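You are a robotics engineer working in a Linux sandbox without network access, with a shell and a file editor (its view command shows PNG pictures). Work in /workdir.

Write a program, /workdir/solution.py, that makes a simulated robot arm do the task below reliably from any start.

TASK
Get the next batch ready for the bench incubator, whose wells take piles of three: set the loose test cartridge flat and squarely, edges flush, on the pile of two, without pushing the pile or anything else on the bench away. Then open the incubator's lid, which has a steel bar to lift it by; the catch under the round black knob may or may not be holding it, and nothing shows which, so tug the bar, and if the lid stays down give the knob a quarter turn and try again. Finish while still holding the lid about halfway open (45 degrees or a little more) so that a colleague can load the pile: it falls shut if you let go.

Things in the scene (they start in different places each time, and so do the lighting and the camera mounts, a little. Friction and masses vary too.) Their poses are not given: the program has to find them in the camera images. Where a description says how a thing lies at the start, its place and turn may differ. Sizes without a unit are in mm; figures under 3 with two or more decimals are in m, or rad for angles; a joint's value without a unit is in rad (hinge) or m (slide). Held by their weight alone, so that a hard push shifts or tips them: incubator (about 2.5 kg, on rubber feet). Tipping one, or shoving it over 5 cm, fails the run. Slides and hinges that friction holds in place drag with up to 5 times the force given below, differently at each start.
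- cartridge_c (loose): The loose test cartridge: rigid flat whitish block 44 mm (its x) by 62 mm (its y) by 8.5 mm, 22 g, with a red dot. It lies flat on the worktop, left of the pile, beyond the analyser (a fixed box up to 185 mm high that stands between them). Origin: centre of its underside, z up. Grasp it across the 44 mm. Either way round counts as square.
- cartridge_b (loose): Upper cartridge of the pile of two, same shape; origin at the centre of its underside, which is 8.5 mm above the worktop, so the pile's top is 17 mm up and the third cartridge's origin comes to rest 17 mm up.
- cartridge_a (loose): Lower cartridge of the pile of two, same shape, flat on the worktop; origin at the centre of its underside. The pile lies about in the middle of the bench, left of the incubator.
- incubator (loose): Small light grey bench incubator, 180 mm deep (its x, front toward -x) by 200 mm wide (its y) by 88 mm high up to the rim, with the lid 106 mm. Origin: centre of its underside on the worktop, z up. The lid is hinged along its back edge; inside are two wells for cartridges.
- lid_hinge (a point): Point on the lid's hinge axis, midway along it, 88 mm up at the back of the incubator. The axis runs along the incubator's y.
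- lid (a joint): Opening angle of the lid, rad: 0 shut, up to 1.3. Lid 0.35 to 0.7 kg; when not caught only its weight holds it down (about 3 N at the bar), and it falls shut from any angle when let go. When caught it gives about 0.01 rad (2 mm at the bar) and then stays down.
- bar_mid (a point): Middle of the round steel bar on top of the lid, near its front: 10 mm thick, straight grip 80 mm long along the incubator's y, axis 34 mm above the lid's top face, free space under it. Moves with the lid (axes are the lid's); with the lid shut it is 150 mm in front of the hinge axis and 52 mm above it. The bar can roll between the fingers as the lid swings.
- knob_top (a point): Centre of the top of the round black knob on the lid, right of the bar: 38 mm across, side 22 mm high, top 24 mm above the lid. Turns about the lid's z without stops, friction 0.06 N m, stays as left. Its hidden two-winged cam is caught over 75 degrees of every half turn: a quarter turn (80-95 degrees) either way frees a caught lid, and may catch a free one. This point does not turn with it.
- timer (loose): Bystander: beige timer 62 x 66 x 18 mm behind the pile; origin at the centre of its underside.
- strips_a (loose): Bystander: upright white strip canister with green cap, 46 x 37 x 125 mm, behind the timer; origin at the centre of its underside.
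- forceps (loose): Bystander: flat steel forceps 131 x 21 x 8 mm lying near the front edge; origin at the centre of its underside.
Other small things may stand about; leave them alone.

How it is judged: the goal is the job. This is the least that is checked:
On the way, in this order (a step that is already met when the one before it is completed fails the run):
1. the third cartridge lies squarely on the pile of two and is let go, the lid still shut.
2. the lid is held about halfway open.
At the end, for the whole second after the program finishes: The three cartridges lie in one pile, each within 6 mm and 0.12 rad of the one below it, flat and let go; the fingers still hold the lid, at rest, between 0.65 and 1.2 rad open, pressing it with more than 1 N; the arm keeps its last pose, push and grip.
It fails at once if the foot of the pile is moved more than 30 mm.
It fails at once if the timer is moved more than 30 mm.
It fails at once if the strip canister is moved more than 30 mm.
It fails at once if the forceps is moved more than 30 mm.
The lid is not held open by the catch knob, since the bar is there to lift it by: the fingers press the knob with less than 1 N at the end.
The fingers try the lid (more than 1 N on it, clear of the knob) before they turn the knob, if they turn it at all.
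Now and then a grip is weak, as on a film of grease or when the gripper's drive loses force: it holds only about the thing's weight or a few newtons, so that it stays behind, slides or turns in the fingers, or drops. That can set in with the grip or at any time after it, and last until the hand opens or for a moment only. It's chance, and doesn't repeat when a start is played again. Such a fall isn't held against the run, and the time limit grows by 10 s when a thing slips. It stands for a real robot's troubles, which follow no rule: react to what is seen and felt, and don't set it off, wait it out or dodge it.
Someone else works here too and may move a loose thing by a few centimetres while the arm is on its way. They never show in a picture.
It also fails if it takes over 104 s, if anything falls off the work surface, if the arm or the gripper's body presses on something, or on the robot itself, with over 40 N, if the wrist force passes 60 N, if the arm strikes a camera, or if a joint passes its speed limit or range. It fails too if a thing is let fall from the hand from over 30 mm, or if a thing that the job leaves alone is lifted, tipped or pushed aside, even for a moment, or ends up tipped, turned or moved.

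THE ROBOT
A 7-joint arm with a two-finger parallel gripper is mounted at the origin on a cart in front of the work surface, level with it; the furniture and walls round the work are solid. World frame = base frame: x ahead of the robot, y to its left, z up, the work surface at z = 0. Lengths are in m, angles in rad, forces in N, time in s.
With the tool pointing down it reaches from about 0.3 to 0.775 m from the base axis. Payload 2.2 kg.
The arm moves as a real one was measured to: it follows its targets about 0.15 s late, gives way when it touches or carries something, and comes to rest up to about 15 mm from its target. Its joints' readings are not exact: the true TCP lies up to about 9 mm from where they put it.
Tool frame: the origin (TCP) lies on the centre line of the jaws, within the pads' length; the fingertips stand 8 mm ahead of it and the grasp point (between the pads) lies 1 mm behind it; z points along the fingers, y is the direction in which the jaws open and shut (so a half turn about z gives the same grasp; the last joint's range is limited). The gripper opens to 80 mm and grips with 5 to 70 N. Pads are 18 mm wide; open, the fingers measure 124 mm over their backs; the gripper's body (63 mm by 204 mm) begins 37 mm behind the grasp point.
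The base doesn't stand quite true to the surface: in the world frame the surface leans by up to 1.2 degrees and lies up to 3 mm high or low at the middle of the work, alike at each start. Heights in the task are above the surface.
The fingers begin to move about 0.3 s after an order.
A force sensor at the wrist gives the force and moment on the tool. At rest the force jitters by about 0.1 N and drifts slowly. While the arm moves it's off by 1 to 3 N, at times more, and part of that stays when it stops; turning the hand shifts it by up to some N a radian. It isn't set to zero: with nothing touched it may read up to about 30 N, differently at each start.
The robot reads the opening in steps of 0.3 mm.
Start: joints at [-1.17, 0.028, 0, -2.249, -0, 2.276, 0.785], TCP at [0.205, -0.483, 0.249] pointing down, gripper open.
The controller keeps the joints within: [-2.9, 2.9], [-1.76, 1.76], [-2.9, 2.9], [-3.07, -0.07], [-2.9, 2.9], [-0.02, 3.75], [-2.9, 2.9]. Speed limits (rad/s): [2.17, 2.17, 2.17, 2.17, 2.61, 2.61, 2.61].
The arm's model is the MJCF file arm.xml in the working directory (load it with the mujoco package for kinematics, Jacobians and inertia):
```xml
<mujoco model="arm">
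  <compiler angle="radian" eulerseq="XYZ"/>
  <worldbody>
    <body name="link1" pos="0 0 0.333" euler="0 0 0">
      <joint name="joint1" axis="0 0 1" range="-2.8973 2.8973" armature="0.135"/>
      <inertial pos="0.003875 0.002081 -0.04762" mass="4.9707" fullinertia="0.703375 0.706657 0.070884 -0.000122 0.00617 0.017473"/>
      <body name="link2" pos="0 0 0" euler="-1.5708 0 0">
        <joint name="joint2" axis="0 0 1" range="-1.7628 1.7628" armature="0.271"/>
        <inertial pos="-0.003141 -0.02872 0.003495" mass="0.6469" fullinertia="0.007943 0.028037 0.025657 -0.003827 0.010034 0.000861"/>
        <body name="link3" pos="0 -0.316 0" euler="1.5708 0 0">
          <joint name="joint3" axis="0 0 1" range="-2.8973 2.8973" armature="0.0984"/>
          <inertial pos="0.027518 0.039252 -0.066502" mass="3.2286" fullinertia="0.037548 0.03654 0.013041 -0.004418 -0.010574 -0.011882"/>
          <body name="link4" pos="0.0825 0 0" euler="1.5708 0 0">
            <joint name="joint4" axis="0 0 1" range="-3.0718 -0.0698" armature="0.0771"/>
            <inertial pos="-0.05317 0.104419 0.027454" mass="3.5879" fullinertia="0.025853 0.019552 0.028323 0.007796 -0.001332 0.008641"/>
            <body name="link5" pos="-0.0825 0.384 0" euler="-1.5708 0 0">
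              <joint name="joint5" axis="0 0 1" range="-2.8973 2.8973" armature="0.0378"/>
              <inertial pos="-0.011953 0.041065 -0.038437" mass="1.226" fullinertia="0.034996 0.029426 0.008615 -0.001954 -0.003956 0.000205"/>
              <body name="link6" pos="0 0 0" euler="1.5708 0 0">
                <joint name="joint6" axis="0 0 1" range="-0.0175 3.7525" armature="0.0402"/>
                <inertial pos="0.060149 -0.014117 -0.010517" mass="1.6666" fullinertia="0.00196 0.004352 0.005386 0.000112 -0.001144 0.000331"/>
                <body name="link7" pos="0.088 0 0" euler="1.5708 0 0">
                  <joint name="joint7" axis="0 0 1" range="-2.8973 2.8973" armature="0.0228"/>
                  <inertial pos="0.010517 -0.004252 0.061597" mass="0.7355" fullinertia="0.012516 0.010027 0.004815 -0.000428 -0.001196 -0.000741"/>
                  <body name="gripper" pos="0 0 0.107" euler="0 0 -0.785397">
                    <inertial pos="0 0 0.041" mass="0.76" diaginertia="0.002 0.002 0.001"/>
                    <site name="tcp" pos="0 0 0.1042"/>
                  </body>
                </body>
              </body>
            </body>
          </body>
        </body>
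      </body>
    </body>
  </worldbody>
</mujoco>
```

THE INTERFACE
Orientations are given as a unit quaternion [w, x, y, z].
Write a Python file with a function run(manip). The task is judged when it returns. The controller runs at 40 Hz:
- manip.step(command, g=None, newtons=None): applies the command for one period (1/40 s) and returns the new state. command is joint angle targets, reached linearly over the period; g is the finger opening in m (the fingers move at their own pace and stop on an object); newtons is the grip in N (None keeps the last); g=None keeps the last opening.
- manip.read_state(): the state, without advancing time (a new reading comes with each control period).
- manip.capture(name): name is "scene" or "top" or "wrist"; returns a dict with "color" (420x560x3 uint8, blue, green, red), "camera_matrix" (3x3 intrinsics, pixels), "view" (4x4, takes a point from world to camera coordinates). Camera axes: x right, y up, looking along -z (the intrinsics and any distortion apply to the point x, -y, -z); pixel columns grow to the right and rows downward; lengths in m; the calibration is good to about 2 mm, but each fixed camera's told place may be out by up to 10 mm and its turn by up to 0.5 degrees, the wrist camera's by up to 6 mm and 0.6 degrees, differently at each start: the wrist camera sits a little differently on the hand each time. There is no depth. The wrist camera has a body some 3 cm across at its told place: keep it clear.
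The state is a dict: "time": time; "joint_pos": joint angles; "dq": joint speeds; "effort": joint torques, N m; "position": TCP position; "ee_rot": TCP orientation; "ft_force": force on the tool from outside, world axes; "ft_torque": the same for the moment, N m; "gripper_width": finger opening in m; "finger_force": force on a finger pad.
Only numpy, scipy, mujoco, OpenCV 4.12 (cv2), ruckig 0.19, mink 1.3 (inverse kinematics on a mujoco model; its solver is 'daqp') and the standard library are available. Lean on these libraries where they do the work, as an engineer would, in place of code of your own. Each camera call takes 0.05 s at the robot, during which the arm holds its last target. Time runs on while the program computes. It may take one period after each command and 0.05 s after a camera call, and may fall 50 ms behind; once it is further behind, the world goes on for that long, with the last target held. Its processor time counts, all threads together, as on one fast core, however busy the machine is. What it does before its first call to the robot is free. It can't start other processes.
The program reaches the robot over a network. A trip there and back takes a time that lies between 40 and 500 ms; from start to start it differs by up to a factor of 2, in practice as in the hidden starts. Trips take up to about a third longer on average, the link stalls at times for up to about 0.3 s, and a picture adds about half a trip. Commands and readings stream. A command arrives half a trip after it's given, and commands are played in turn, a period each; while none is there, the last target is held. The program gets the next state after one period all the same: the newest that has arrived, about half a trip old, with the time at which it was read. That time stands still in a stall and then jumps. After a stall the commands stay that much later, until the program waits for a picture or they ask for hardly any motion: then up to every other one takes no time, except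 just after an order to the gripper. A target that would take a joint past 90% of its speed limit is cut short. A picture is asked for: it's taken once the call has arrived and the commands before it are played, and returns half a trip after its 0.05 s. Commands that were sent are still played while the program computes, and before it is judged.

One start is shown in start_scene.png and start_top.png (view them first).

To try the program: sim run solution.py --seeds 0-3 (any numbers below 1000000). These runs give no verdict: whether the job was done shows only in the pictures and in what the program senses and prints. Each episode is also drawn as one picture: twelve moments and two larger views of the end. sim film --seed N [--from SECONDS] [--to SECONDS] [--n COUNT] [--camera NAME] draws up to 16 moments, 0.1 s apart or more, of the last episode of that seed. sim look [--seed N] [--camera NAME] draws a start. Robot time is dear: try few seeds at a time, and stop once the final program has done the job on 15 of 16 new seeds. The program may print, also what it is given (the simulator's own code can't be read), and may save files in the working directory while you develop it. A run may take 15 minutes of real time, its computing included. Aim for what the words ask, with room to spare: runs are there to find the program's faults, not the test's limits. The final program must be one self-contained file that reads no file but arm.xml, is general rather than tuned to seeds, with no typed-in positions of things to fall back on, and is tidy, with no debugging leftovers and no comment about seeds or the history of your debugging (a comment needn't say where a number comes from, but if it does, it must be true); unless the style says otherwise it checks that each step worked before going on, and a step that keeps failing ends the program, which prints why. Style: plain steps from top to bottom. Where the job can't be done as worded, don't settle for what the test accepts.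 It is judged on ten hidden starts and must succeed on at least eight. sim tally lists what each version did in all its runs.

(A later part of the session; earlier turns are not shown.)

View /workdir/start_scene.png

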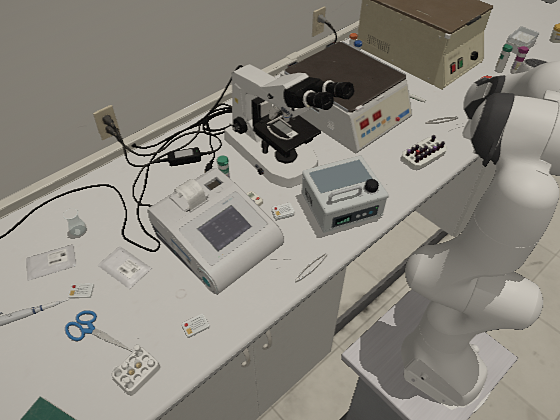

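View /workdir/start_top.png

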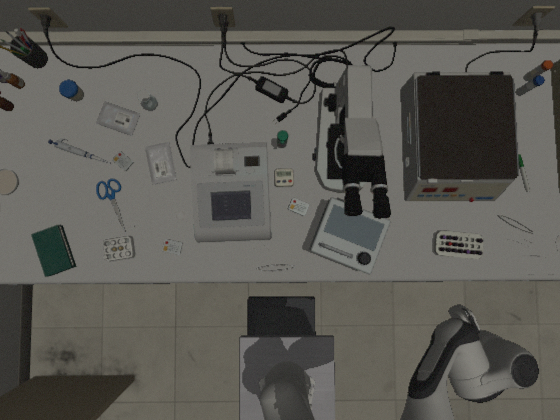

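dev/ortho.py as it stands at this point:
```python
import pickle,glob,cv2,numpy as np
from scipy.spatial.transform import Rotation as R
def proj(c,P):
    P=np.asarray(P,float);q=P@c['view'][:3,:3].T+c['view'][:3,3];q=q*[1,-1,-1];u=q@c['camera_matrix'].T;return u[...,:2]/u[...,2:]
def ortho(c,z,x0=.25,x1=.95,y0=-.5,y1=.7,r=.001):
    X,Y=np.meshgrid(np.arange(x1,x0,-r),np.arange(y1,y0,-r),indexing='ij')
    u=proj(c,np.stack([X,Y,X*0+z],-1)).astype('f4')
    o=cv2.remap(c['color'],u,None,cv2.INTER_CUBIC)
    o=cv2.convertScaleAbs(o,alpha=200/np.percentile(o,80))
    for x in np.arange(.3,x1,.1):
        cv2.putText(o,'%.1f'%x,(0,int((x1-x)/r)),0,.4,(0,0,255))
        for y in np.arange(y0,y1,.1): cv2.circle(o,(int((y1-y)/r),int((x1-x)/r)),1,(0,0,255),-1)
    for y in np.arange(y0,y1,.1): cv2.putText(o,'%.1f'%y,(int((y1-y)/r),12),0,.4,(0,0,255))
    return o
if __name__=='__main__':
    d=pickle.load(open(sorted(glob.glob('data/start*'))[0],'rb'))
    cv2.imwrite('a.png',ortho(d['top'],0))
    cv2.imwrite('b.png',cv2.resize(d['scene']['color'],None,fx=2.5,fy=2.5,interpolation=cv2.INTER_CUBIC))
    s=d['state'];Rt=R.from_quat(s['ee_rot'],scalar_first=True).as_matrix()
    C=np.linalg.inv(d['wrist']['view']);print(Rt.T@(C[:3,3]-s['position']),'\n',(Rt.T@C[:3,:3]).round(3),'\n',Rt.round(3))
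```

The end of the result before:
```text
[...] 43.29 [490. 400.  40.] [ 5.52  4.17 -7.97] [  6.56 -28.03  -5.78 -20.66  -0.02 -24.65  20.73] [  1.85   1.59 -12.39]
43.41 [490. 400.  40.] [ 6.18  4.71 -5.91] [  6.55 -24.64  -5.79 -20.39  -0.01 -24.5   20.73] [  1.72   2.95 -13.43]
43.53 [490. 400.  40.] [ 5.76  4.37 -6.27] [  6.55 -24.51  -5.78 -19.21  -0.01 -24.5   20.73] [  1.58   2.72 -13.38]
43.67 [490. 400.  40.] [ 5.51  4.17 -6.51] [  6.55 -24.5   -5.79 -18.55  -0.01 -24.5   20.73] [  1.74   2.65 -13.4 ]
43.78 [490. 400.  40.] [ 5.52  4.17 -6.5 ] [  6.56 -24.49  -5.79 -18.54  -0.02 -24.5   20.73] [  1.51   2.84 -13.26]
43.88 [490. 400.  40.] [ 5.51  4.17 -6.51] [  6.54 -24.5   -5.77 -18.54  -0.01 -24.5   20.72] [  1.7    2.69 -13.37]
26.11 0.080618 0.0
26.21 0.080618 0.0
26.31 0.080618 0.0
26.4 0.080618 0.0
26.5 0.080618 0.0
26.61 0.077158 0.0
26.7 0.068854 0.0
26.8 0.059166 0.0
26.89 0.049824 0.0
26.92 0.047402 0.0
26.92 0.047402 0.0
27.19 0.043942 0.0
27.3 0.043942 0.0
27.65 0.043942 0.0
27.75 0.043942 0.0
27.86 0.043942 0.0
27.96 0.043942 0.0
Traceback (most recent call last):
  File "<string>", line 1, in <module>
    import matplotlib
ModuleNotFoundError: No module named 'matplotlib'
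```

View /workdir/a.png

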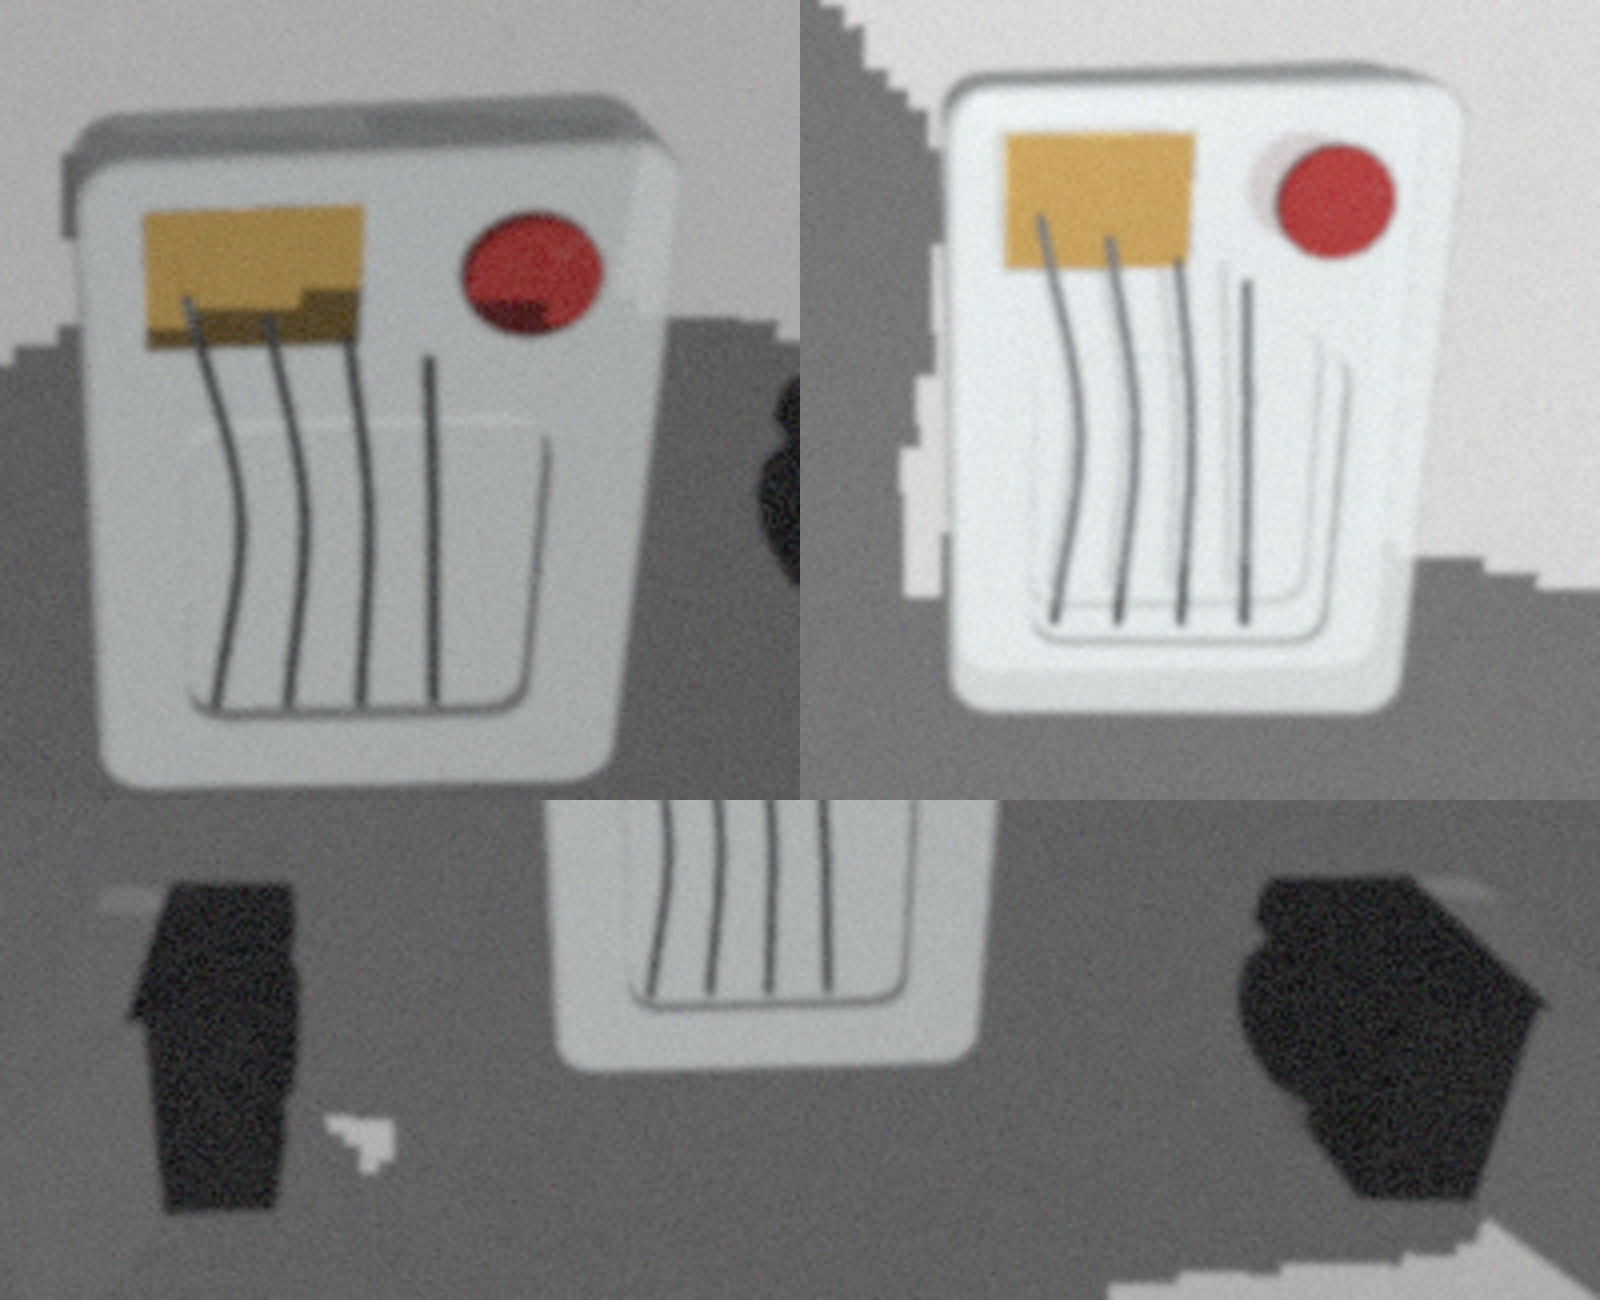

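```bash
cd /workdir; cat > dev/an2.py <<'E'
import pickle,sys,numpy as np
np.set_printoptions(precision=1,suppress=True,linewidth=160)
l,p=pickle.load(open(sys.argv[1],'rb'))[:2]
t=np.array([s['time'] for _,_,s in l]);qc=np.array([a for a,_,_ in l]);q=np.array([s['joint_pos'] for _,_,s in l]);dq=np.array([s['dq'] for _,_,s in l])
ok=np.r_[False,np.abs(np.diff(t)-.025)<.01]
acc=np.gradient(dq,axis=0)*40
for j in range(7):
  best=None
  for k in range(4,12):
    i=np.where(ok&(np.abs(dq[:,j])>.01)&(np.arange(len(t))>20))[0]
    if len(i)<10: continue
    A=np.c_[dq[i,j],np.sign(dq[i,j]),np.ones(len(i)),acc[i,j]];e=qc[i-k,j]-q[i,j];w=np.ones(len(i))
    for _ in range(20):
        x=np.linalg.lstsq(A*w[:,None],e*w,rcond=None)[0];r=e-A@x;w=1/np.sqrt(np.abs(r)+.001)
    if k==8: print(j+1,k,len(i),x*1000,np.median(np.abs(r))*1000)
for c in p[3:]:
    i=np.argmin(np.abs(t-c['state']['time']));print((qc[i]-q[i])*1000)
E
python3 dev/an2.py data/survey.pkl; mkdir -p looks; for s in $(seq 100 159); do f=$(sim look --seed $s --camera top | awk '{print $2}'); mv $f looks/$s.png; done
python3 -c "
import pickle,glob,cv2,numpy as np
im=[cv2.convertScaleAbs(pickle.load(open(f,'rb'))['wrist']['color'][290:,150:],alpha=1.8) for f in sorted(glob.glob('data/start*'))]+[np.zeros((130,410,3),'u1')]
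cv2.imwrite('a.png',np.vstack([np.hstack(im[i:i+3]) for i in range(0,15,3)]))"
```

View /workdir/a.png

```text
1 8 358 [84.3  8.5  4.6  4.8] 3.331443135457569
2 8 562 [123.6  16.   -8.2  12.2] 2.348170583423873
3 8 59 [-1.4  0.3 -8.2 16.7] 1.7035345490925202
4 8 489 [215.7   5.9   3.2  10.4] 6.068212909058921
6 8 347 [106.8  28.3 -12.    7. ] 3.9352650682165162
7 8 429 [132.1  19.4  -1.4   3. ] 5.116036931465784
[ 15.  -22.7 -16.1 -22.5  -0.   26.4 -17.8]
[ 16.2   4.9 -16.1   5.6  -0.   13.7 -17.1]
[ 15.1 -21.4 -14.3  -6.3  -0.  -25.4  23.2]
[ 13.5   7.5 -14.3  17.6  -0.  -24.3 -17.6]
[ -3.9  -2.5  -1.7  -1.   -0.   14.1 -20.6]
[ -3.9   2.4  -1.7   0.7  -0.   18.4 -20.5]
[  7.2  -3.7  -2.8  13.9  -0.  -37.6  25.2]
[ 11.9   3.9 -10.6  19.2  -0.  -38.1  23.3]
[  9.7   5.5 -10.6  20.8  -0.  -38.4  21.9]
[  9.8   6.8 -11.6  22.7   0.  -38.3 -18.2]
[ 11.1   0.8 -11.6   3.2  -0.    9.4 -14.9]
[ 11.1   0.8 -11.7   3.2  -0.    9.4 -14.9]
[ 11.1   0.8 -11.6   3.2  -0.    9.4 -14.9]
[ 11.1   0.8 -11.7   3.2  -0.    9.4 -14.9]
[ 6.6  2.9 -5.8  4.8 -0.  10.9 23.6]
[ 6.6 18.8 -5.8 13.6 -0.  21.2 21.5]
[  6.6 -24.5  -5.8 -18.5  -0.  -24.5  20.7]
```

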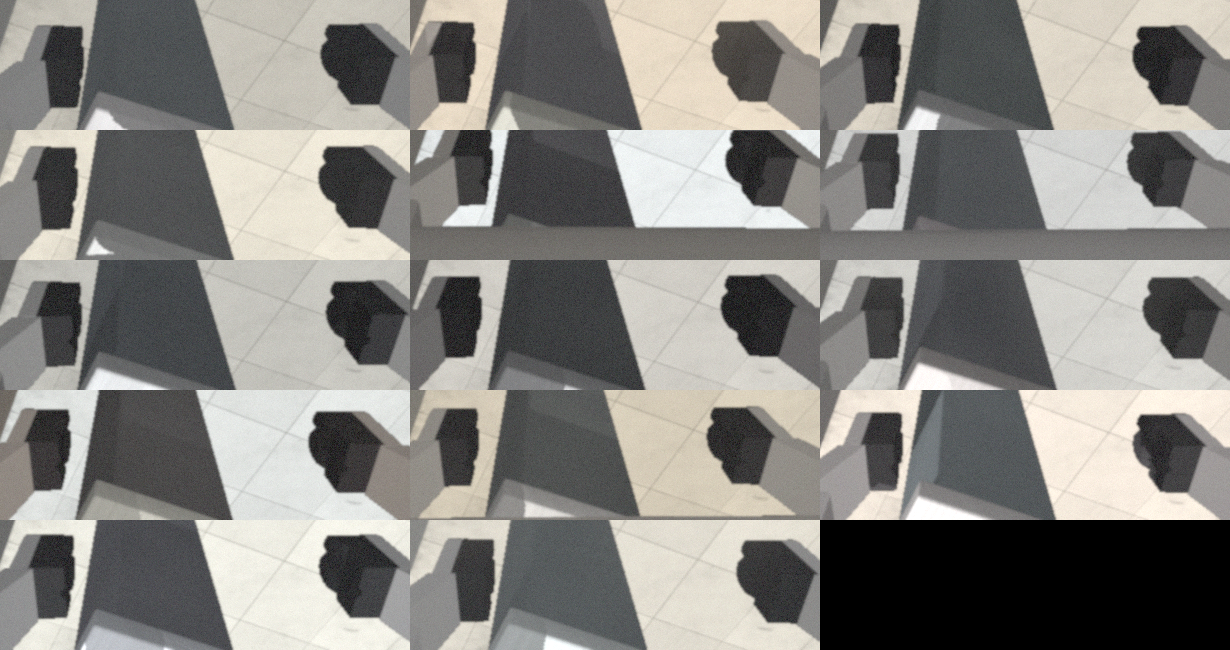

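```bash
cd /workdir; cat > dev/an3.py <<'E'
import pickle,sys,numpy as np,mujoco
np.set_printoptions(precision=2,suppress=True,linewidth=160)
m=mujoco.MjModel.from_xml_path('arm.xml');d=mujoco.MjData(m)
l,p=pickle.load(open(sys.argv[1],'rb'))[:2]
t=np.array([s['time'] for _,_,s in l]);qc=np.array([a for a,_,_ in l]);q=np.array([s['joint_pos'] for _,_,s in l]);dq=np.array([s['dq'] for _,_,s in l]);tau=np.array([s['effort'] for _,_,s in l])
ok=np.r_[False,np.abs(np.diff(t)-.025)<.01]
acc=np.gradient(dq,axis=0)*40
J=[];G=[];M=[]
for x in q:
    d.qpos[:]=x;mujoco.mj_forward(m,d);j=np.zeros((6,7));mujoco.mj_jacSite(m,d,j[:3],j[3:],0);J.append(j);G.append(d.qfrc_bias.copy())
J=np.array(J);G=np.array(G)
for kx,back in ((750,0),(750,.1042),(400,0),(400,.1042),(1500,.1042)):
  Jb=J.copy();Jb[:,:3]+=np.cross(J[:,3:].transpose(0,2,1),[0,0,back]).transpose(0,2,1)
  K=np.diag([40,30,50,25,35,25,10])+np.einsum('nij,i,nik->njk',Jb,[kx]*3+[15]*3,Jb)
  print(kx,back)
  for k in (6,):
    e=np.roll(qc,k,0)-q;T=np.einsum('njk,nk->nj',K,e);V=np.einsum('njk,nk->nj',K,dq)
    for j in (0,1,2,3,5,6):
        i=np.where(ok&(np.abs(dq[:,j])>.003)&(np.abs(dq).max(1)<.25)&(np.arange(len(t))>20))[0]
        A=np.c_[V[i,j],dq[i,j],np.sign(dq[i,j]),np.ones(len(i)),acc[i,j]];w=np.ones(len(i))
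        for _ in range(20):
            x=np.linalg.lstsq(A*w[:,None],T[i,j]*w,rcond=None)[0];r=T[i,j]-A@x;w=1/np.sqrt(np.abs(r)+.02)
        print(j+1,k,len(i),x,np.median(np.abs(r)).round(3))
  if (kx,back) in((750,.1042),(400,.1042)):
   for c in p[3:]:
    i=np.argmin(np.abs(t-c['state']['time']));print(K[i]@(qc[i]-q[i]),tau[i]-G[i])
E
python3 dev/an3.py data/survey.pkl
```

```bash
cd /workdir; cat > dev/an4.py <<'E'
import sys;sys.path.insert(0,'dev')
from ortho import *
l,p=pickle.load(open('data/survey.pkl','rb'))
c=p[4];a=cv2.resize(cv2.convertScaleAbs(c['color'],alpha=1.6),None,fx=1.5,fy=1.5)
d=pickle.load(open(sorted(glob.glob('data/start*'))[9],'rb'))
b=ortho(d['top'],.106,.33,.645,-.42,-.02,.0005)
cv2.imwrite('a.png',np.hstack([a[:630],b[:630]]))
E
python3 dev/an4.py
```

View /workdir/a.png

```text
750 0
1 6 158 [ 0.07 11.41  0.65  0.25  2.36] 0.58
2 6 361 [ 0.07 11.99  0.67 -1.32  2.72] 0.39
3 6 69 [ 0.22 -9.75  0.02 -0.68  0.99] 0.192
4 6 376 [0.06 7.62 1.52 0.37 1.48] 0.32
6 6 217 [ 0.07  2.31  1.24  0.13 -0.01] 0.043
7 6 229 [ 0.2  -0.21  0.5   0.06  0.24] 0.025
750 0.1042
1 6 158 [0.09 7.52 0.64 0.32 2.4 ] 0.505
2 6 361 [ 0.09  9.25  1.   -1.28  2.61] 0.314
3 6 69 [ 0.21 -4.21  0.09 -0.59  1.2 ] 0.207
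4 6 376 [0.12 8.43 0.83 0.55 1.  ] 0.203
6 6 217 [ 0.08  1.27  0.88 -0.04 -0.02] 0.028
7 6 229 [ 0.2  -0.17  0.49  0.06  0.24] 0.026
[ 0.7  -2.03 -0.72 -0.33 -0.14  0.86 -0.43] [ 0.82 -2.13 -0.52 -0.5  -0.2   0.75 -0.53]
[ 0.95 -0.49 -0.51  1.53 -0.17  0.9  -0.43] [ 1.14 -0.64 -0.35  1.36 -0.22  0.83 -0.5 ]
[ 0.42 -1.69 -0.91 -0.28  0.28 -0.92  0.56] [ 0.61 -1.66 -0.69 -0.44  0.23 -1.02  0.55]
[ 0.75 -0.18 -0.53  1.59 -0.15 -0.44 -0.43] [ 0.98 -0.21 -0.28  1.51 -0.22 -0.47 -0.5 ]
[-0.71 -1.08 -0.67  1.12 -0.14  0.83 -0.43] [-0.48 -1.08 -0.46  0.97 -0.2   0.8  -0.47]
[-0.72 -0.65 -0.72  1.04 -0.12  0.9  -0.43] [-0.52 -0.64 -0.52  0.89 -0.14  0.88 -0.46]
[ 0.6  -1.13  0.16  1.43  0.24 -0.93  0.56] [ 0.82 -1.11  0.42  1.28  0.21 -1.03  0.5 ]
[ 0.36 -0.54 -0.65  1.5   0.25 -0.95  0.56] [ 0.65 -0.49 -0.34  1.38  0.21 -1.02  0.51]
[-0.13 -0.46 -1.05  1.54  0.23 -0.95  0.56] [ 0.15 -0.36 -0.73  1.42  0.2  -1.03  0.53]
[ 0.25 -0.57 -0.72  1.54 -0.2  -0.94 -0.43] [ 0.56 -0.49 -0.43  1.49 -0.23 -0.99 -0.48]
[ 0.6  -1.05 -0.49  1.25 -0.24  0.68 -0.39] [ 0.9  -0.92 -0.29  1.18 -0.28  0.6  -0.46]
[ 0.6  -1.05 -0.5   1.25 -0.24  0.68 -0.38] [ 0.87 -0.96 -0.27  1.2  -0.28  0.64 -0.45]
[ 0.6  -1.05 -0.49  1.25 -0.24  0.68 -0.39] [ 0.87 -0.93 -0.32  1.16 -0.27  0.63 -0.44]
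[ 0.6  -1.05 -0.49  1.25 -0.24  0.68 -0.39] [ 0.88 -0.99 -0.3   1.18 -0.26  0.64 -0.46]
[ 0.26 -0.85 -0.27  1.25  0.23  0.72  0.56] [ 0.53 -0.73 -0.08  1.15  0.17  0.67  0.47]
[ 0.27  2.18 -0.27  0.28  0.21  0.74  0.51] [ 0.48  2.26 -0.14  0.18  0.16  0.69  0.45]
[ 0.29 -2.86 -0.24 -0.32  0.19 -0.83  0.48] [ 0.67 -2.74 -0.01 -0.45  0.1  -0.92  0.44]
400 0
1 6 158 [ 0.15 -2.9   0.36  0.26  1.51] 0.484
2 6 361 [ 0.05  9.02  0.58 -0.84  1.78] 0.251
3 6 69 [ 0.22 -2.2  -0.   -0.62  0.5 ] 0.15
4 6 376 [0.05 5.27 0.98 0.2  0.96] 0.174
6 6 217 [ 0.06  2.4   1.11 -0.1   0.12] 0.03
7 6 229 [ 0.2  -0.21  0.5   0.06  0.24] 0.025
400 0.1042
1 6 158 [ 0.15 -3.51  0.37  0.31  1.53] 0.437
2 6 361 [ 0.06  8.79  0.78 -0.85  1.78] 0.202
3 6 69 [ 0.21  1.89  0.02 -0.56  0.84] 0.164
4 6 376 [0.1  5.63 0.62 0.27 0.73] 0.113
6 6 217 [ 0.08  1.94  0.91 -0.19  0.14] 0.032
7 6 229 [ 0.2  -0.19  0.49  0.06  0.24] 0.025
[ 0.77 -1.59 -0.65 -0.25 -0.14  0.95 -0.43] [ 0.82 -2.13 -0.52 -0.5  -0.2   0.75 -0.53]
[ 0.93 -0.29 -0.53  0.98 -0.17  0.74 -0.43] [ 1.14 -0.64 -0.35  1.36 -0.22  0.83 -0.5 ]
[ 0.35 -1.13 -0.98 -0.3   0.28 -0.86  0.56] [ 0.61 -1.66 -0.69 -0.44  0.23 -1.02  0.55]
[ 0.77  0.11 -0.51  0.96 -0.15 -0.62 -0.43] [ 0.98 -0.21 -0.28  1.51 -0.22 -0.47 -0.5 ]
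[-0.35 -0.72 -0.29  0.69 -0.17  0.71 -0.43] [-0.48 -1.08 -0.46  0.97 -0.2   0.8  -0.47]
[-0.35 -0.43 -0.32  0.68 -0.17  0.81 -0.43] [-0.52 -0.64 -0.52  0.89 -0.14  0.88 -0.46]
[ 0.31 -0.51 -0.12  0.78  0.24 -1.08  0.56] [ 0.82 -1.11  0.42  1.28  0.21 -1.03  0.5 ]
[ 0.26 -0.08 -0.74  0.86  0.24 -1.11  0.56] [ 0.65 -0.49 -0.34  1.38  0.21 -1.02  0.51]
[-0.05 -0.01 -0.97  0.9   0.23 -1.11  0.56] [ 0.15 -0.36 -0.73  1.42  0.2  -1.03  0.53]
[ 0.43 -0.05 -0.55  0.93 -0.19 -1.11 -0.43] [ 0.56 -0.49 -0.43  1.49 -0.23 -0.99 -0.48]
[ 0.64 -0.63 -0.46  0.79 -0.24  0.55 -0.39] [ 0.9  -0.92 -0.29  1.18 -0.28  0.6  -0.46]
[ 0.64 -0.63 -0.46  0.79 -0.24  0.55 -0.38] [ 0.87 -0.96 -0.27  1.2  -0.28  0.64 -0.45]
[ 0.64 -0.63 -0.46  0.79 -0.24  0.55 -0.39] [ 0.87 -0.93 -0.32  1.16 -0.27  0.63 -0.44]
[ 0.64 -0.63 -0.46  0.79 -0.24  0.55 -0.39] [ 0.88 -0.99 -0.3   1.18 -0.26  0.64 -0.46]
[ 0.11 -0.5  -0.41  0.81  0.23  0.6   0.56] [ 0.53 -0.73 -0.08  1.15  0.17  0.67  0.47]
[ 0.13  1.31 -0.4   0.42  0.21  0.75  0.51] [ 0.48  2.26 -0.14  0.18  0.16  0.69  0.45]
[ 0.15 -1.74 -0.38 -0.52  0.2  -0.86  0.48] [ 0.67 -2.74 -0.01 -0.45  0.1  -0.92  0.44]
1500 0.1042
1 6 158 [ 0.09 13.19  1.03  0.2   4.1 ] 0.886
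2 6 361 [ 0.11 13.94  1.6  -2.35  4.54] 0.604
3 6 69 [ 0.21  1.7   0.18 -0.6   3.18] 0.433
4 6 376 [ 0.13 17.06  1.19  1.18  1.57] 0.454
6 6 217 [ 0.06 -0.22  0.79  0.27 -0.39] 0.059
7 6 229 [ 0.2  -0.15  0.49  0.06  0.24] 0.026
```

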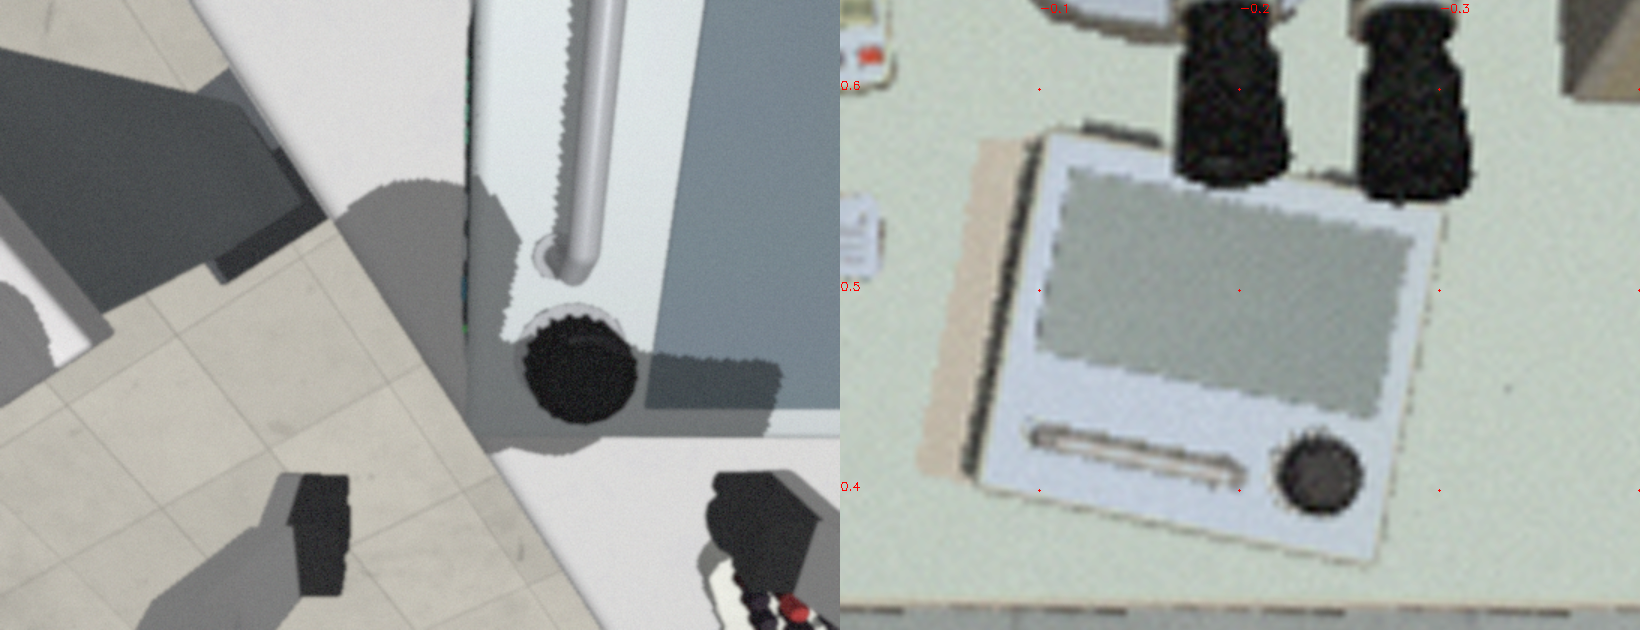

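```bash
cd /workdir; cat > dev/coarse.py <<'E'
import sys;sys.path.insert(0,'dev')
from ortho import *
CELL=.002
def bench_map(pic,z):
    x,y=np.meshgrid(np.arange(.28,.80,CELL),np.arange(-.55,.70,CELL),indexing='ij')
    img=cv2.remap(pic['color'],proj(pic,np.dstack([x,y,x*0+z])).astype('f4'),None,cv2.INTER_CUBIC).astype('f4')
    return img/np.median(img,axis=(0,1)).astype('f4'),np.dstack([x,y])
def carts(pic):
    img,xy=bench_map(pic,.012)
    b,g,r=cv2.split(cv2.GaussianBlur(img,(0,0),1.));s=b+g+r+.3
    red=(2*r-2*g-np.abs(g-b))/s;amber=(2*(g-b)-np.abs(r-g)*.5)/s
    yaws=np.radians(np.arange(0,360,10));sc=[]
    def at(ch,p,a):
        o=R.from_euler('z',a).apply([*p,0])/CELL
        return cv2.warpAffine(ch,np.float32([[1,0,-o[1]],[0,1,-o[0]]]),ch.shape[::-1])
    white=cv2.GaussianBlur(img.min(2),(0,0),3)
    for a in yaws: sc.append(np.minimum(at(red,(.012,.021),a),at(amber,(-.009,.021),a))*(white>.7))
    sc=np.array(sc);best=sc.max(0)*(np.linalg.norm(xy,axis=2)<.82);out=[]
    for _ in range(3):
        i=np.unravel_index(best.argmax(),best.shape);out.append((*xy[i],yaws[sc[:,i[0],i[1]].argmax()],best[i]));best[np.linalg.norm(xy-xy[i],axis=2)<.05]=0
    return np.array(out)
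def inc(pic):
    img,xy=bench_map(pic,.12);gray=np.minimum(img.mean(2),1.1)
    u,v=np.meshgrid(*[np.arange(-90,91)*CELL]*2,indexing='ij');res=[]
    dark=cv2.blur(gray,(9,9))
    for a in np.radians(np.arange(-90,91,3)):
        x=u*np.cos(a)+v*np.sin(a)-.056;y=-u*np.sin(a)+v*np.cos(a)-.068
        t=np.ones_like(x);t[(x>-.018)&(abs(y)<.087)]=.65;t[np.hypot(x+.056,y+.068)<.02]=.15;t[(abs(x+.058)<.006)&(abs(y-.025)<.052)]=.8
        mask=(x>-.088)&(x<.01)&(abs(y)<.098)
        r=cv2.matchTemplate(cv2.copyMakeBorder(gray,90,90,90,90,cv2.BORDER_REPLICATE),t.astype('f4'),cv2.TM_CCOEFF_NORMED,mask=mask.astype('f4'))
        r=np.nan_to_num(r)*(dark<.5);i=np.unravel_index(r.argmax(),r.shape);res.append((r[i],*xy[i],a))
    return max(res)
if __name__=='__main__':
    import time
    np.set_printoptions(precision=3,suppress=True,linewidth=170)
    ds=[pickle.load(open(f,'rb'))['top'] for f in sorted(glob.glob('data/start*'))]
    ref=ds[0];sift=cv2.SIFT_create(contrastThreshold=.01);k0,d0=sift.detectAndCompute(ref['color'],None)
    for f in sorted(glob.glob('looks/*')):
        im=cv2.imread(f);k,d=sift.detectAndCompute(im,None);mm=[a for a,b in cv2.BFMatcher().knnMatch(d,d0,2) if a.distance<.75*b.distance]
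        H,_=cv2.findHomography(np.float32([k[a.queryIdx].pt for a in mm]),np.float32([k0[a.trainIdx].pt for a in mm]),cv2.RANSAC,1.5)
        ds.append(dict(ref,color=cv2.warpPerspective(im,H,(560,420),flags=cv2.INTER_CUBIC)))
    pickle.dump(ds,open('data/tops.pkl','wb'));rows=[]
    for i,p in enumerate(ds):
        t=time.time();c=carts(p);n=inc(p);two=c[:2][np.argsort(c[:2,1])];two[:,2]=(np.degrees(two[:,2])+180)%360-180
        rows.append([*two[0,:3],*two[1,:3],*n[1:]]);print(i,two.ravel(),c[2,3].round(3),np.array([*n[:3],np.degrees(n[3])]),round(time.time()-t,2))
    rows=np.array(rows);np.save('data/rows.npy',rows);print(rows.min(0),rows.max(0))
E
python3 dev/coarse.py
```

```text
0 [ 0.426  0.012  0.     0.272  0.494  0.396 10.     0.275] 0.07 [  0.886   0.41   -0.268 -30.   ] 2.19
1 [ 0.442  0.04  10.     0.284  0.54   0.444  0.     0.254] 0.065 [ 0.81   0.456 -0.238 -6.   ] 2.01
2 [  0.558  -0.048 -20.      0.279   0.458   0.412  30.      0.276] 0.098 [  0.863   0.43   -0.274 -21.   ] 2.02
3 [  0.452  -0.122 -20.      0.275   0.51    0.434  50.      0.279] 0.075 [  0.862   0.408  -0.398 -15.   ] 2.07
4 [  0.526  -0.09  -30.      0.37    0.392   0.466  50.      0.309] 0.092 [  0.81    0.432  -0.32  -15.   ] 2.08
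5 [ 0.48  -0.024  0.     0.36   0.572  0.41  10.     0.309] 0.093 [  0.855   0.42   -0.246 -27.   ] 1.99
6 [ 0.508 -0.066 10.     0.281  0.54   0.358 30.     0.277] 0.069 [ 0.841  0.466 -0.3   -6.   ] 2.0
7 [ 0.558 -0.034 30.     0.332  0.388  0.362 10.     0.3  ] 0.073 [  0.826   0.446  -0.242 -24.   ] 2.18
8 [ 0.452  0.026 30.     0.318  0.548  0.48  30.     0.252] 0.065 [ 0.809  0.48  -0.292 -9.   ] 2.06
9 [ 0.532 -0.016 10.     0.335  0.44   0.432 30.     0.323] 0.077 [ 0.876  0.408 -0.258 -9.   ] 1.98
10 [ 0.562 -0.072  0.     0.233  0.404  0.326 30.     0.218] 0.055 [  0.82    0.396  -0.32  -21.   ] 2.08
11 [  0.404  -0.048 -40.      0.274   0.398   0.426  30.      0.262] 0.077 [  0.845   0.362  -0.274 -33.   ] 2.05
12 [  0.534  -0.018 -10.      0.318   0.402   0.314  20.      0.288] 0.073 [  0.834   0.382  -0.246 -21.   ] 2.04
13 [  0.558  -0.028 -30.      0.238   0.554   0.438   0.      0.221] 0.054 [  0.852   0.43   -0.258 -27.   ] 2.25
14 [ 0.584 -0.046  0.     0.233  0.466  0.402 30.     0.232] 0.058 [  0.783   0.434  -0.29  -33.   ] 2.15
15 [  0.482  -0.07  -20.      0.302   0.46    0.368  10.      0.277] 0.064 [  0.848   0.42   -0.296 -15.   ] 2.1
16 [  0.434  -0.128 -30.      0.239   0.428   0.424  50.      0.246] 0.052 [  0.812   0.424  -0.37  -21.   ] 2.09
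17 [  0.65   -0.12  -10.      0.315   0.42    0.33    0.      0.306] 0.079 [ 0.869  0.39  -0.284 -6.   ] 2.03
18 [ 0.466 -0.058 10.     0.286  0.504  0.422 30.     0.275] 0.068 [  0.796   0.406  -0.336 -33.   ] 1.99
19 [ 0.584 -0.038  0.     0.345  0.392  0.33  20.     0.318] 0.06 [  0.841   0.428  -0.226 -18.   ] 2.02
20 [  0.61   -0.07  -10.      0.274   0.528   0.422 -10.      0.284] 0.079 [  0.795   0.406  -0.328 -21.   ] 2.05
21 [ 0.472 -0.104 30.     0.312  0.562  0.366 30.     0.274] 0.079 [  0.858   0.418  -0.402 -18.   ] 2.01
22 [ 0.578 -0.146 10.     0.274  0.384  0.324  0.     0.283] 0.074 [  0.885   0.418  -0.354 -21.   ] 2.11
23 [ 0.44  -0.01   0.     0.312  0.392  0.46  40.     0.305] 0.066 [  0.871   0.418  -0.368 -24.   ] 2.35
24 [ 0.564 -0.058 10.     0.261  0.424  0.368 30.     0.282] 0.072 [ 0.806  0.486 -0.278 -3.   ] 2.17
25 [ 0.424 -0.024 20.     0.242  0.514  0.368 50.     0.254] 0.077 [ 0.813  0.456 -0.316  0.   ] 2.1
26 [  0.48   -0.026 -10.      0.281   0.546   0.462  20.      0.29 ] 0.075 [  0.86    0.384  -0.284 -36.   ] 2.16
27 [  0.516  -0.072 -30.      0.299   0.378   0.336  20.      0.288] 0.058 [  0.867   0.376  -0.308 -12.   ] 2.14
28 [  0.476  -0.062 -10.      0.365   0.4     0.388  50.      0.385] 0.084 [  0.873   0.374  -0.376 -12.   ] 2.13
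29 [  0.432   0.008 -10.      0.254   0.458   0.424  20.      0.333] 0.095 [ 0.868  0.472 -0.276  3.   ] 2.29
30 [  0.438  -0.132 -20.      0.283   0.478   0.362  10.      0.239] 0.067 [  0.827   0.402  -0.386 -15.   ] 2.11
31 [ 0.484 -0.022 10.     0.25   0.388  0.48  30.     0.276] 0.074 [0.704 0.73  0.114 3.   ] 2.22
32 [ 0.448 -0.084 10.     0.287  0.5    0.432 40.     0.271] 0.084 [  0.85    0.386  -0.336 -27.   ] 2.16
33 [  0.548  -0.114 -30.      0.289   0.488   0.432  10.      0.271] 0.062 [  0.873   0.374  -0.348 -27.   ] 2.29
34 [  0.482  -0.058 -10.      0.353   0.406   0.366   0.      0.307] 0.07 [  0.845   0.392  -0.268 -12.   ] 2.28
35 [ 0.444 -0.054  0.     0.236  0.54   0.47  30.     0.226] 0.059 [  0.834   0.408  -0.28  -21.   ] 2.43
36 [  0.608  -0.04  -10.      0.214   0.404   0.442  40.      0.268] 0.054 [  0.862   0.422  -0.328 -24.   ] 2.29
37 [  0.492  -0.07  -10.      0.291   0.474   0.392  10.      0.277] 0.08 [  0.814   0.386  -0.342 -27.   ] 2.23
38 [ 0.41   0.108  0.     0.271  0.418  0.314 20.     0.28 ] 0.065 [ 0.844  0.48  -0.3   -6.   ] 2.43
39 [  0.5    -0.126  20.      0.248   0.416   0.316 -10.      0.254] 0.055 [  0.866   0.396  -0.356 -30.   ] 2.42
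40 [  0.486  -0.116  20.      0.297   0.518   0.432 -10.      0.285] 0.06 [ 0.892  0.42  -0.348 -6.   ] 2.21
41 [ 0.598 -0.028 30.     0.244  0.466  0.444 10.     0.258] 0.053 [  0.884   0.406  -0.35  -12.   ] 2.18
42 [ 0.578 -0.116 10.     0.274  0.446  0.384 10.     0.298] 0.075 [  0.817   0.426  -0.342 -24.   ] 2.36
43 [ 0.426  0.062  0.     0.261  0.502  0.432 30.     0.286] 0.084 [ 0.781  0.456 -0.294  3.   ] 2.47
44 [  0.504  -0.018 -10.      0.318   0.552   0.466  20.      0.308] 0.076 [  0.749   0.47   -0.29  -12.   ] 2.34
45 [  0.48   -0.066   0.      0.274   0.604   0.378 -10.      0.283] 0.073 [  0.79    0.434  -0.308 -27.   ] 2.15
46 [ 0.538 -0.1   20.     0.23   0.44   0.4    0.     0.264] 0.08 [  0.775   0.422  -0.334 -15.   ] 2.18
47 [ 0.456 -0.124 10.     0.263  0.434  0.35  20.     0.219] 0.067 [  0.838   0.374  -0.356 -27.   ] 2.33
48 [  0.42    0.116  40.      0.27    0.436   0.384 -20.      0.258] 0.074 [  0.747   0.388  -0.338 -18.   ] 2.21
49 [  0.47   -0.034   0.      0.22    0.55    0.394 -10.      0.223] 0.049 [ 0.866  0.48  -0.296  6.   ] 2.16
50 [  0.616  -0.116 -10.      0.317   0.42    0.424  40.      0.292] 0.073 [  0.872   0.4    -0.386 -15.   ] 2.25
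51 [ 0.446 -0.052  0.     0.307  0.418  0.348 10.     0.353] 0.07 [ 0.891  0.45  -0.292  0.   ] 2.24
52 [  0.544  -0.102 -10.      0.222   0.382   0.332 -10.      0.249] 0.055 [  0.832   0.394  -0.334 -21.   ] 2.24
53 [  0.648  -0.042 -20.      0.246   0.478   0.37    0.      0.239] 0.055 [  0.82    0.424  -0.34  -30.   ] 2.24
54 [  0.442   0.006 -10.      0.292   0.478   0.412 -10.      0.259] 0.063 [  0.859   0.396  -0.22  -18.   ] 2.36
55 [  0.466  -0.07  -30.      0.273   0.432   0.318  10.      0.269] 0.077 [  0.831   0.432  -0.346 -30.   ] 2.2
56 [  0.45    0.006 -20.      0.282   0.566   0.442 -10.      0.236] 0.062 [ 0.878  0.4   -0.322 -9.   ] 2.27
57 [  0.502  -0.008 -10.      0.24    0.414   0.434  50.      0.242] 0.05 [ 0.87   0.45  -0.258 -6.   ] 2.4
58 [  0.434   0.032  30.      0.275   0.416   0.266 -20.      0.276] 0.059 [  0.849   0.392  -0.37  -30.   ] 2.27
59 [  0.562  -0.07  -10.      0.33    0.412   0.302  10.      0.311] 0.079 [  0.861   0.41   -0.344 -18.   ] 2.22
60 [ 0.432 -0.052 10.     0.251  0.404  0.342 20.     0.234] 0.056 [  0.712   0.394  -0.288 -21.   ] 2.17
61 [  0.54   -0.106 -10.      0.272   0.422   0.348  50.      0.273] 0.069 [  0.809   0.374  -0.32  -27.   ] 2.18
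62 [  0.454   0.058 -10.      0.291   0.426   0.394  60.      0.269] 0.061 [  0.787   0.392  -0.314 -21.   ] 2.38
63 [ 0.564 -0.14  10.     0.286  0.596  0.368  0.     0.296] 0.069 [  0.884   0.378  -0.388 -21.   ] 2.23
64 [  0.54   -0.126 -40.      0.337   0.44    0.35   30.      0.331] 0.071 [  0.868   0.378  -0.306 -27.   ] 2.94
65 [ 0.562 -0.012 40.     0.172  0.604  0.408 30.     0.168] 0.073 [  0.794   0.376  -0.354 -21.   ] 2.2
66 [  0.526  -0.064 -20.      0.31    0.464   0.394  20.      0.275] 0.067 [ 0.898  0.396 -0.288 -9.   ] 2.12
67 [  0.454  -0.014 -10.      0.27    0.386   0.318  30.      0.241] 0.057 [ 0.815  0.464 -0.262 -3.   ] 2.15
68 [ 0.658 -0.08  30.     0.274  0.514  0.398 40.     0.272] 0.076 [  0.815   0.434  -0.244 -18.   ] 2.07
69 [  0.514  -0.072  20.      0.385   0.384   0.456 -10.      0.349] 0.087 [  0.805   0.408  -0.338 -24.   ] 2.09
70 [ 0.428 -0.048 10.     0.273  0.486  0.41  20.     0.282] 0.07 [  0.853   0.45   -0.262 -21.   ] 2.08
71 [  0.51   -0.12  -10.      0.291   0.504   0.39   40.      0.277] 0.079 [  0.881   0.376  -0.368 -27.   ] 2.02
72 [  0.516  -0.108   0.      0.216   0.51    0.408 -20.      0.191] 0.049 [  0.825   0.396  -0.328 -24.   ] 2.05
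73 [ 0.446 -0.018 20.     0.332  0.422  0.344 10.     0.297] 0.06 [  0.779   0.426  -0.252 -24.   ] 2.02
[  0.404  -0.146 -40.      0.378   0.266 -20.      0.362  -0.402  -0.628] [ 0.658  0.116 40.     0.604  0.48  60.     0.73   0.114  0.105]
```

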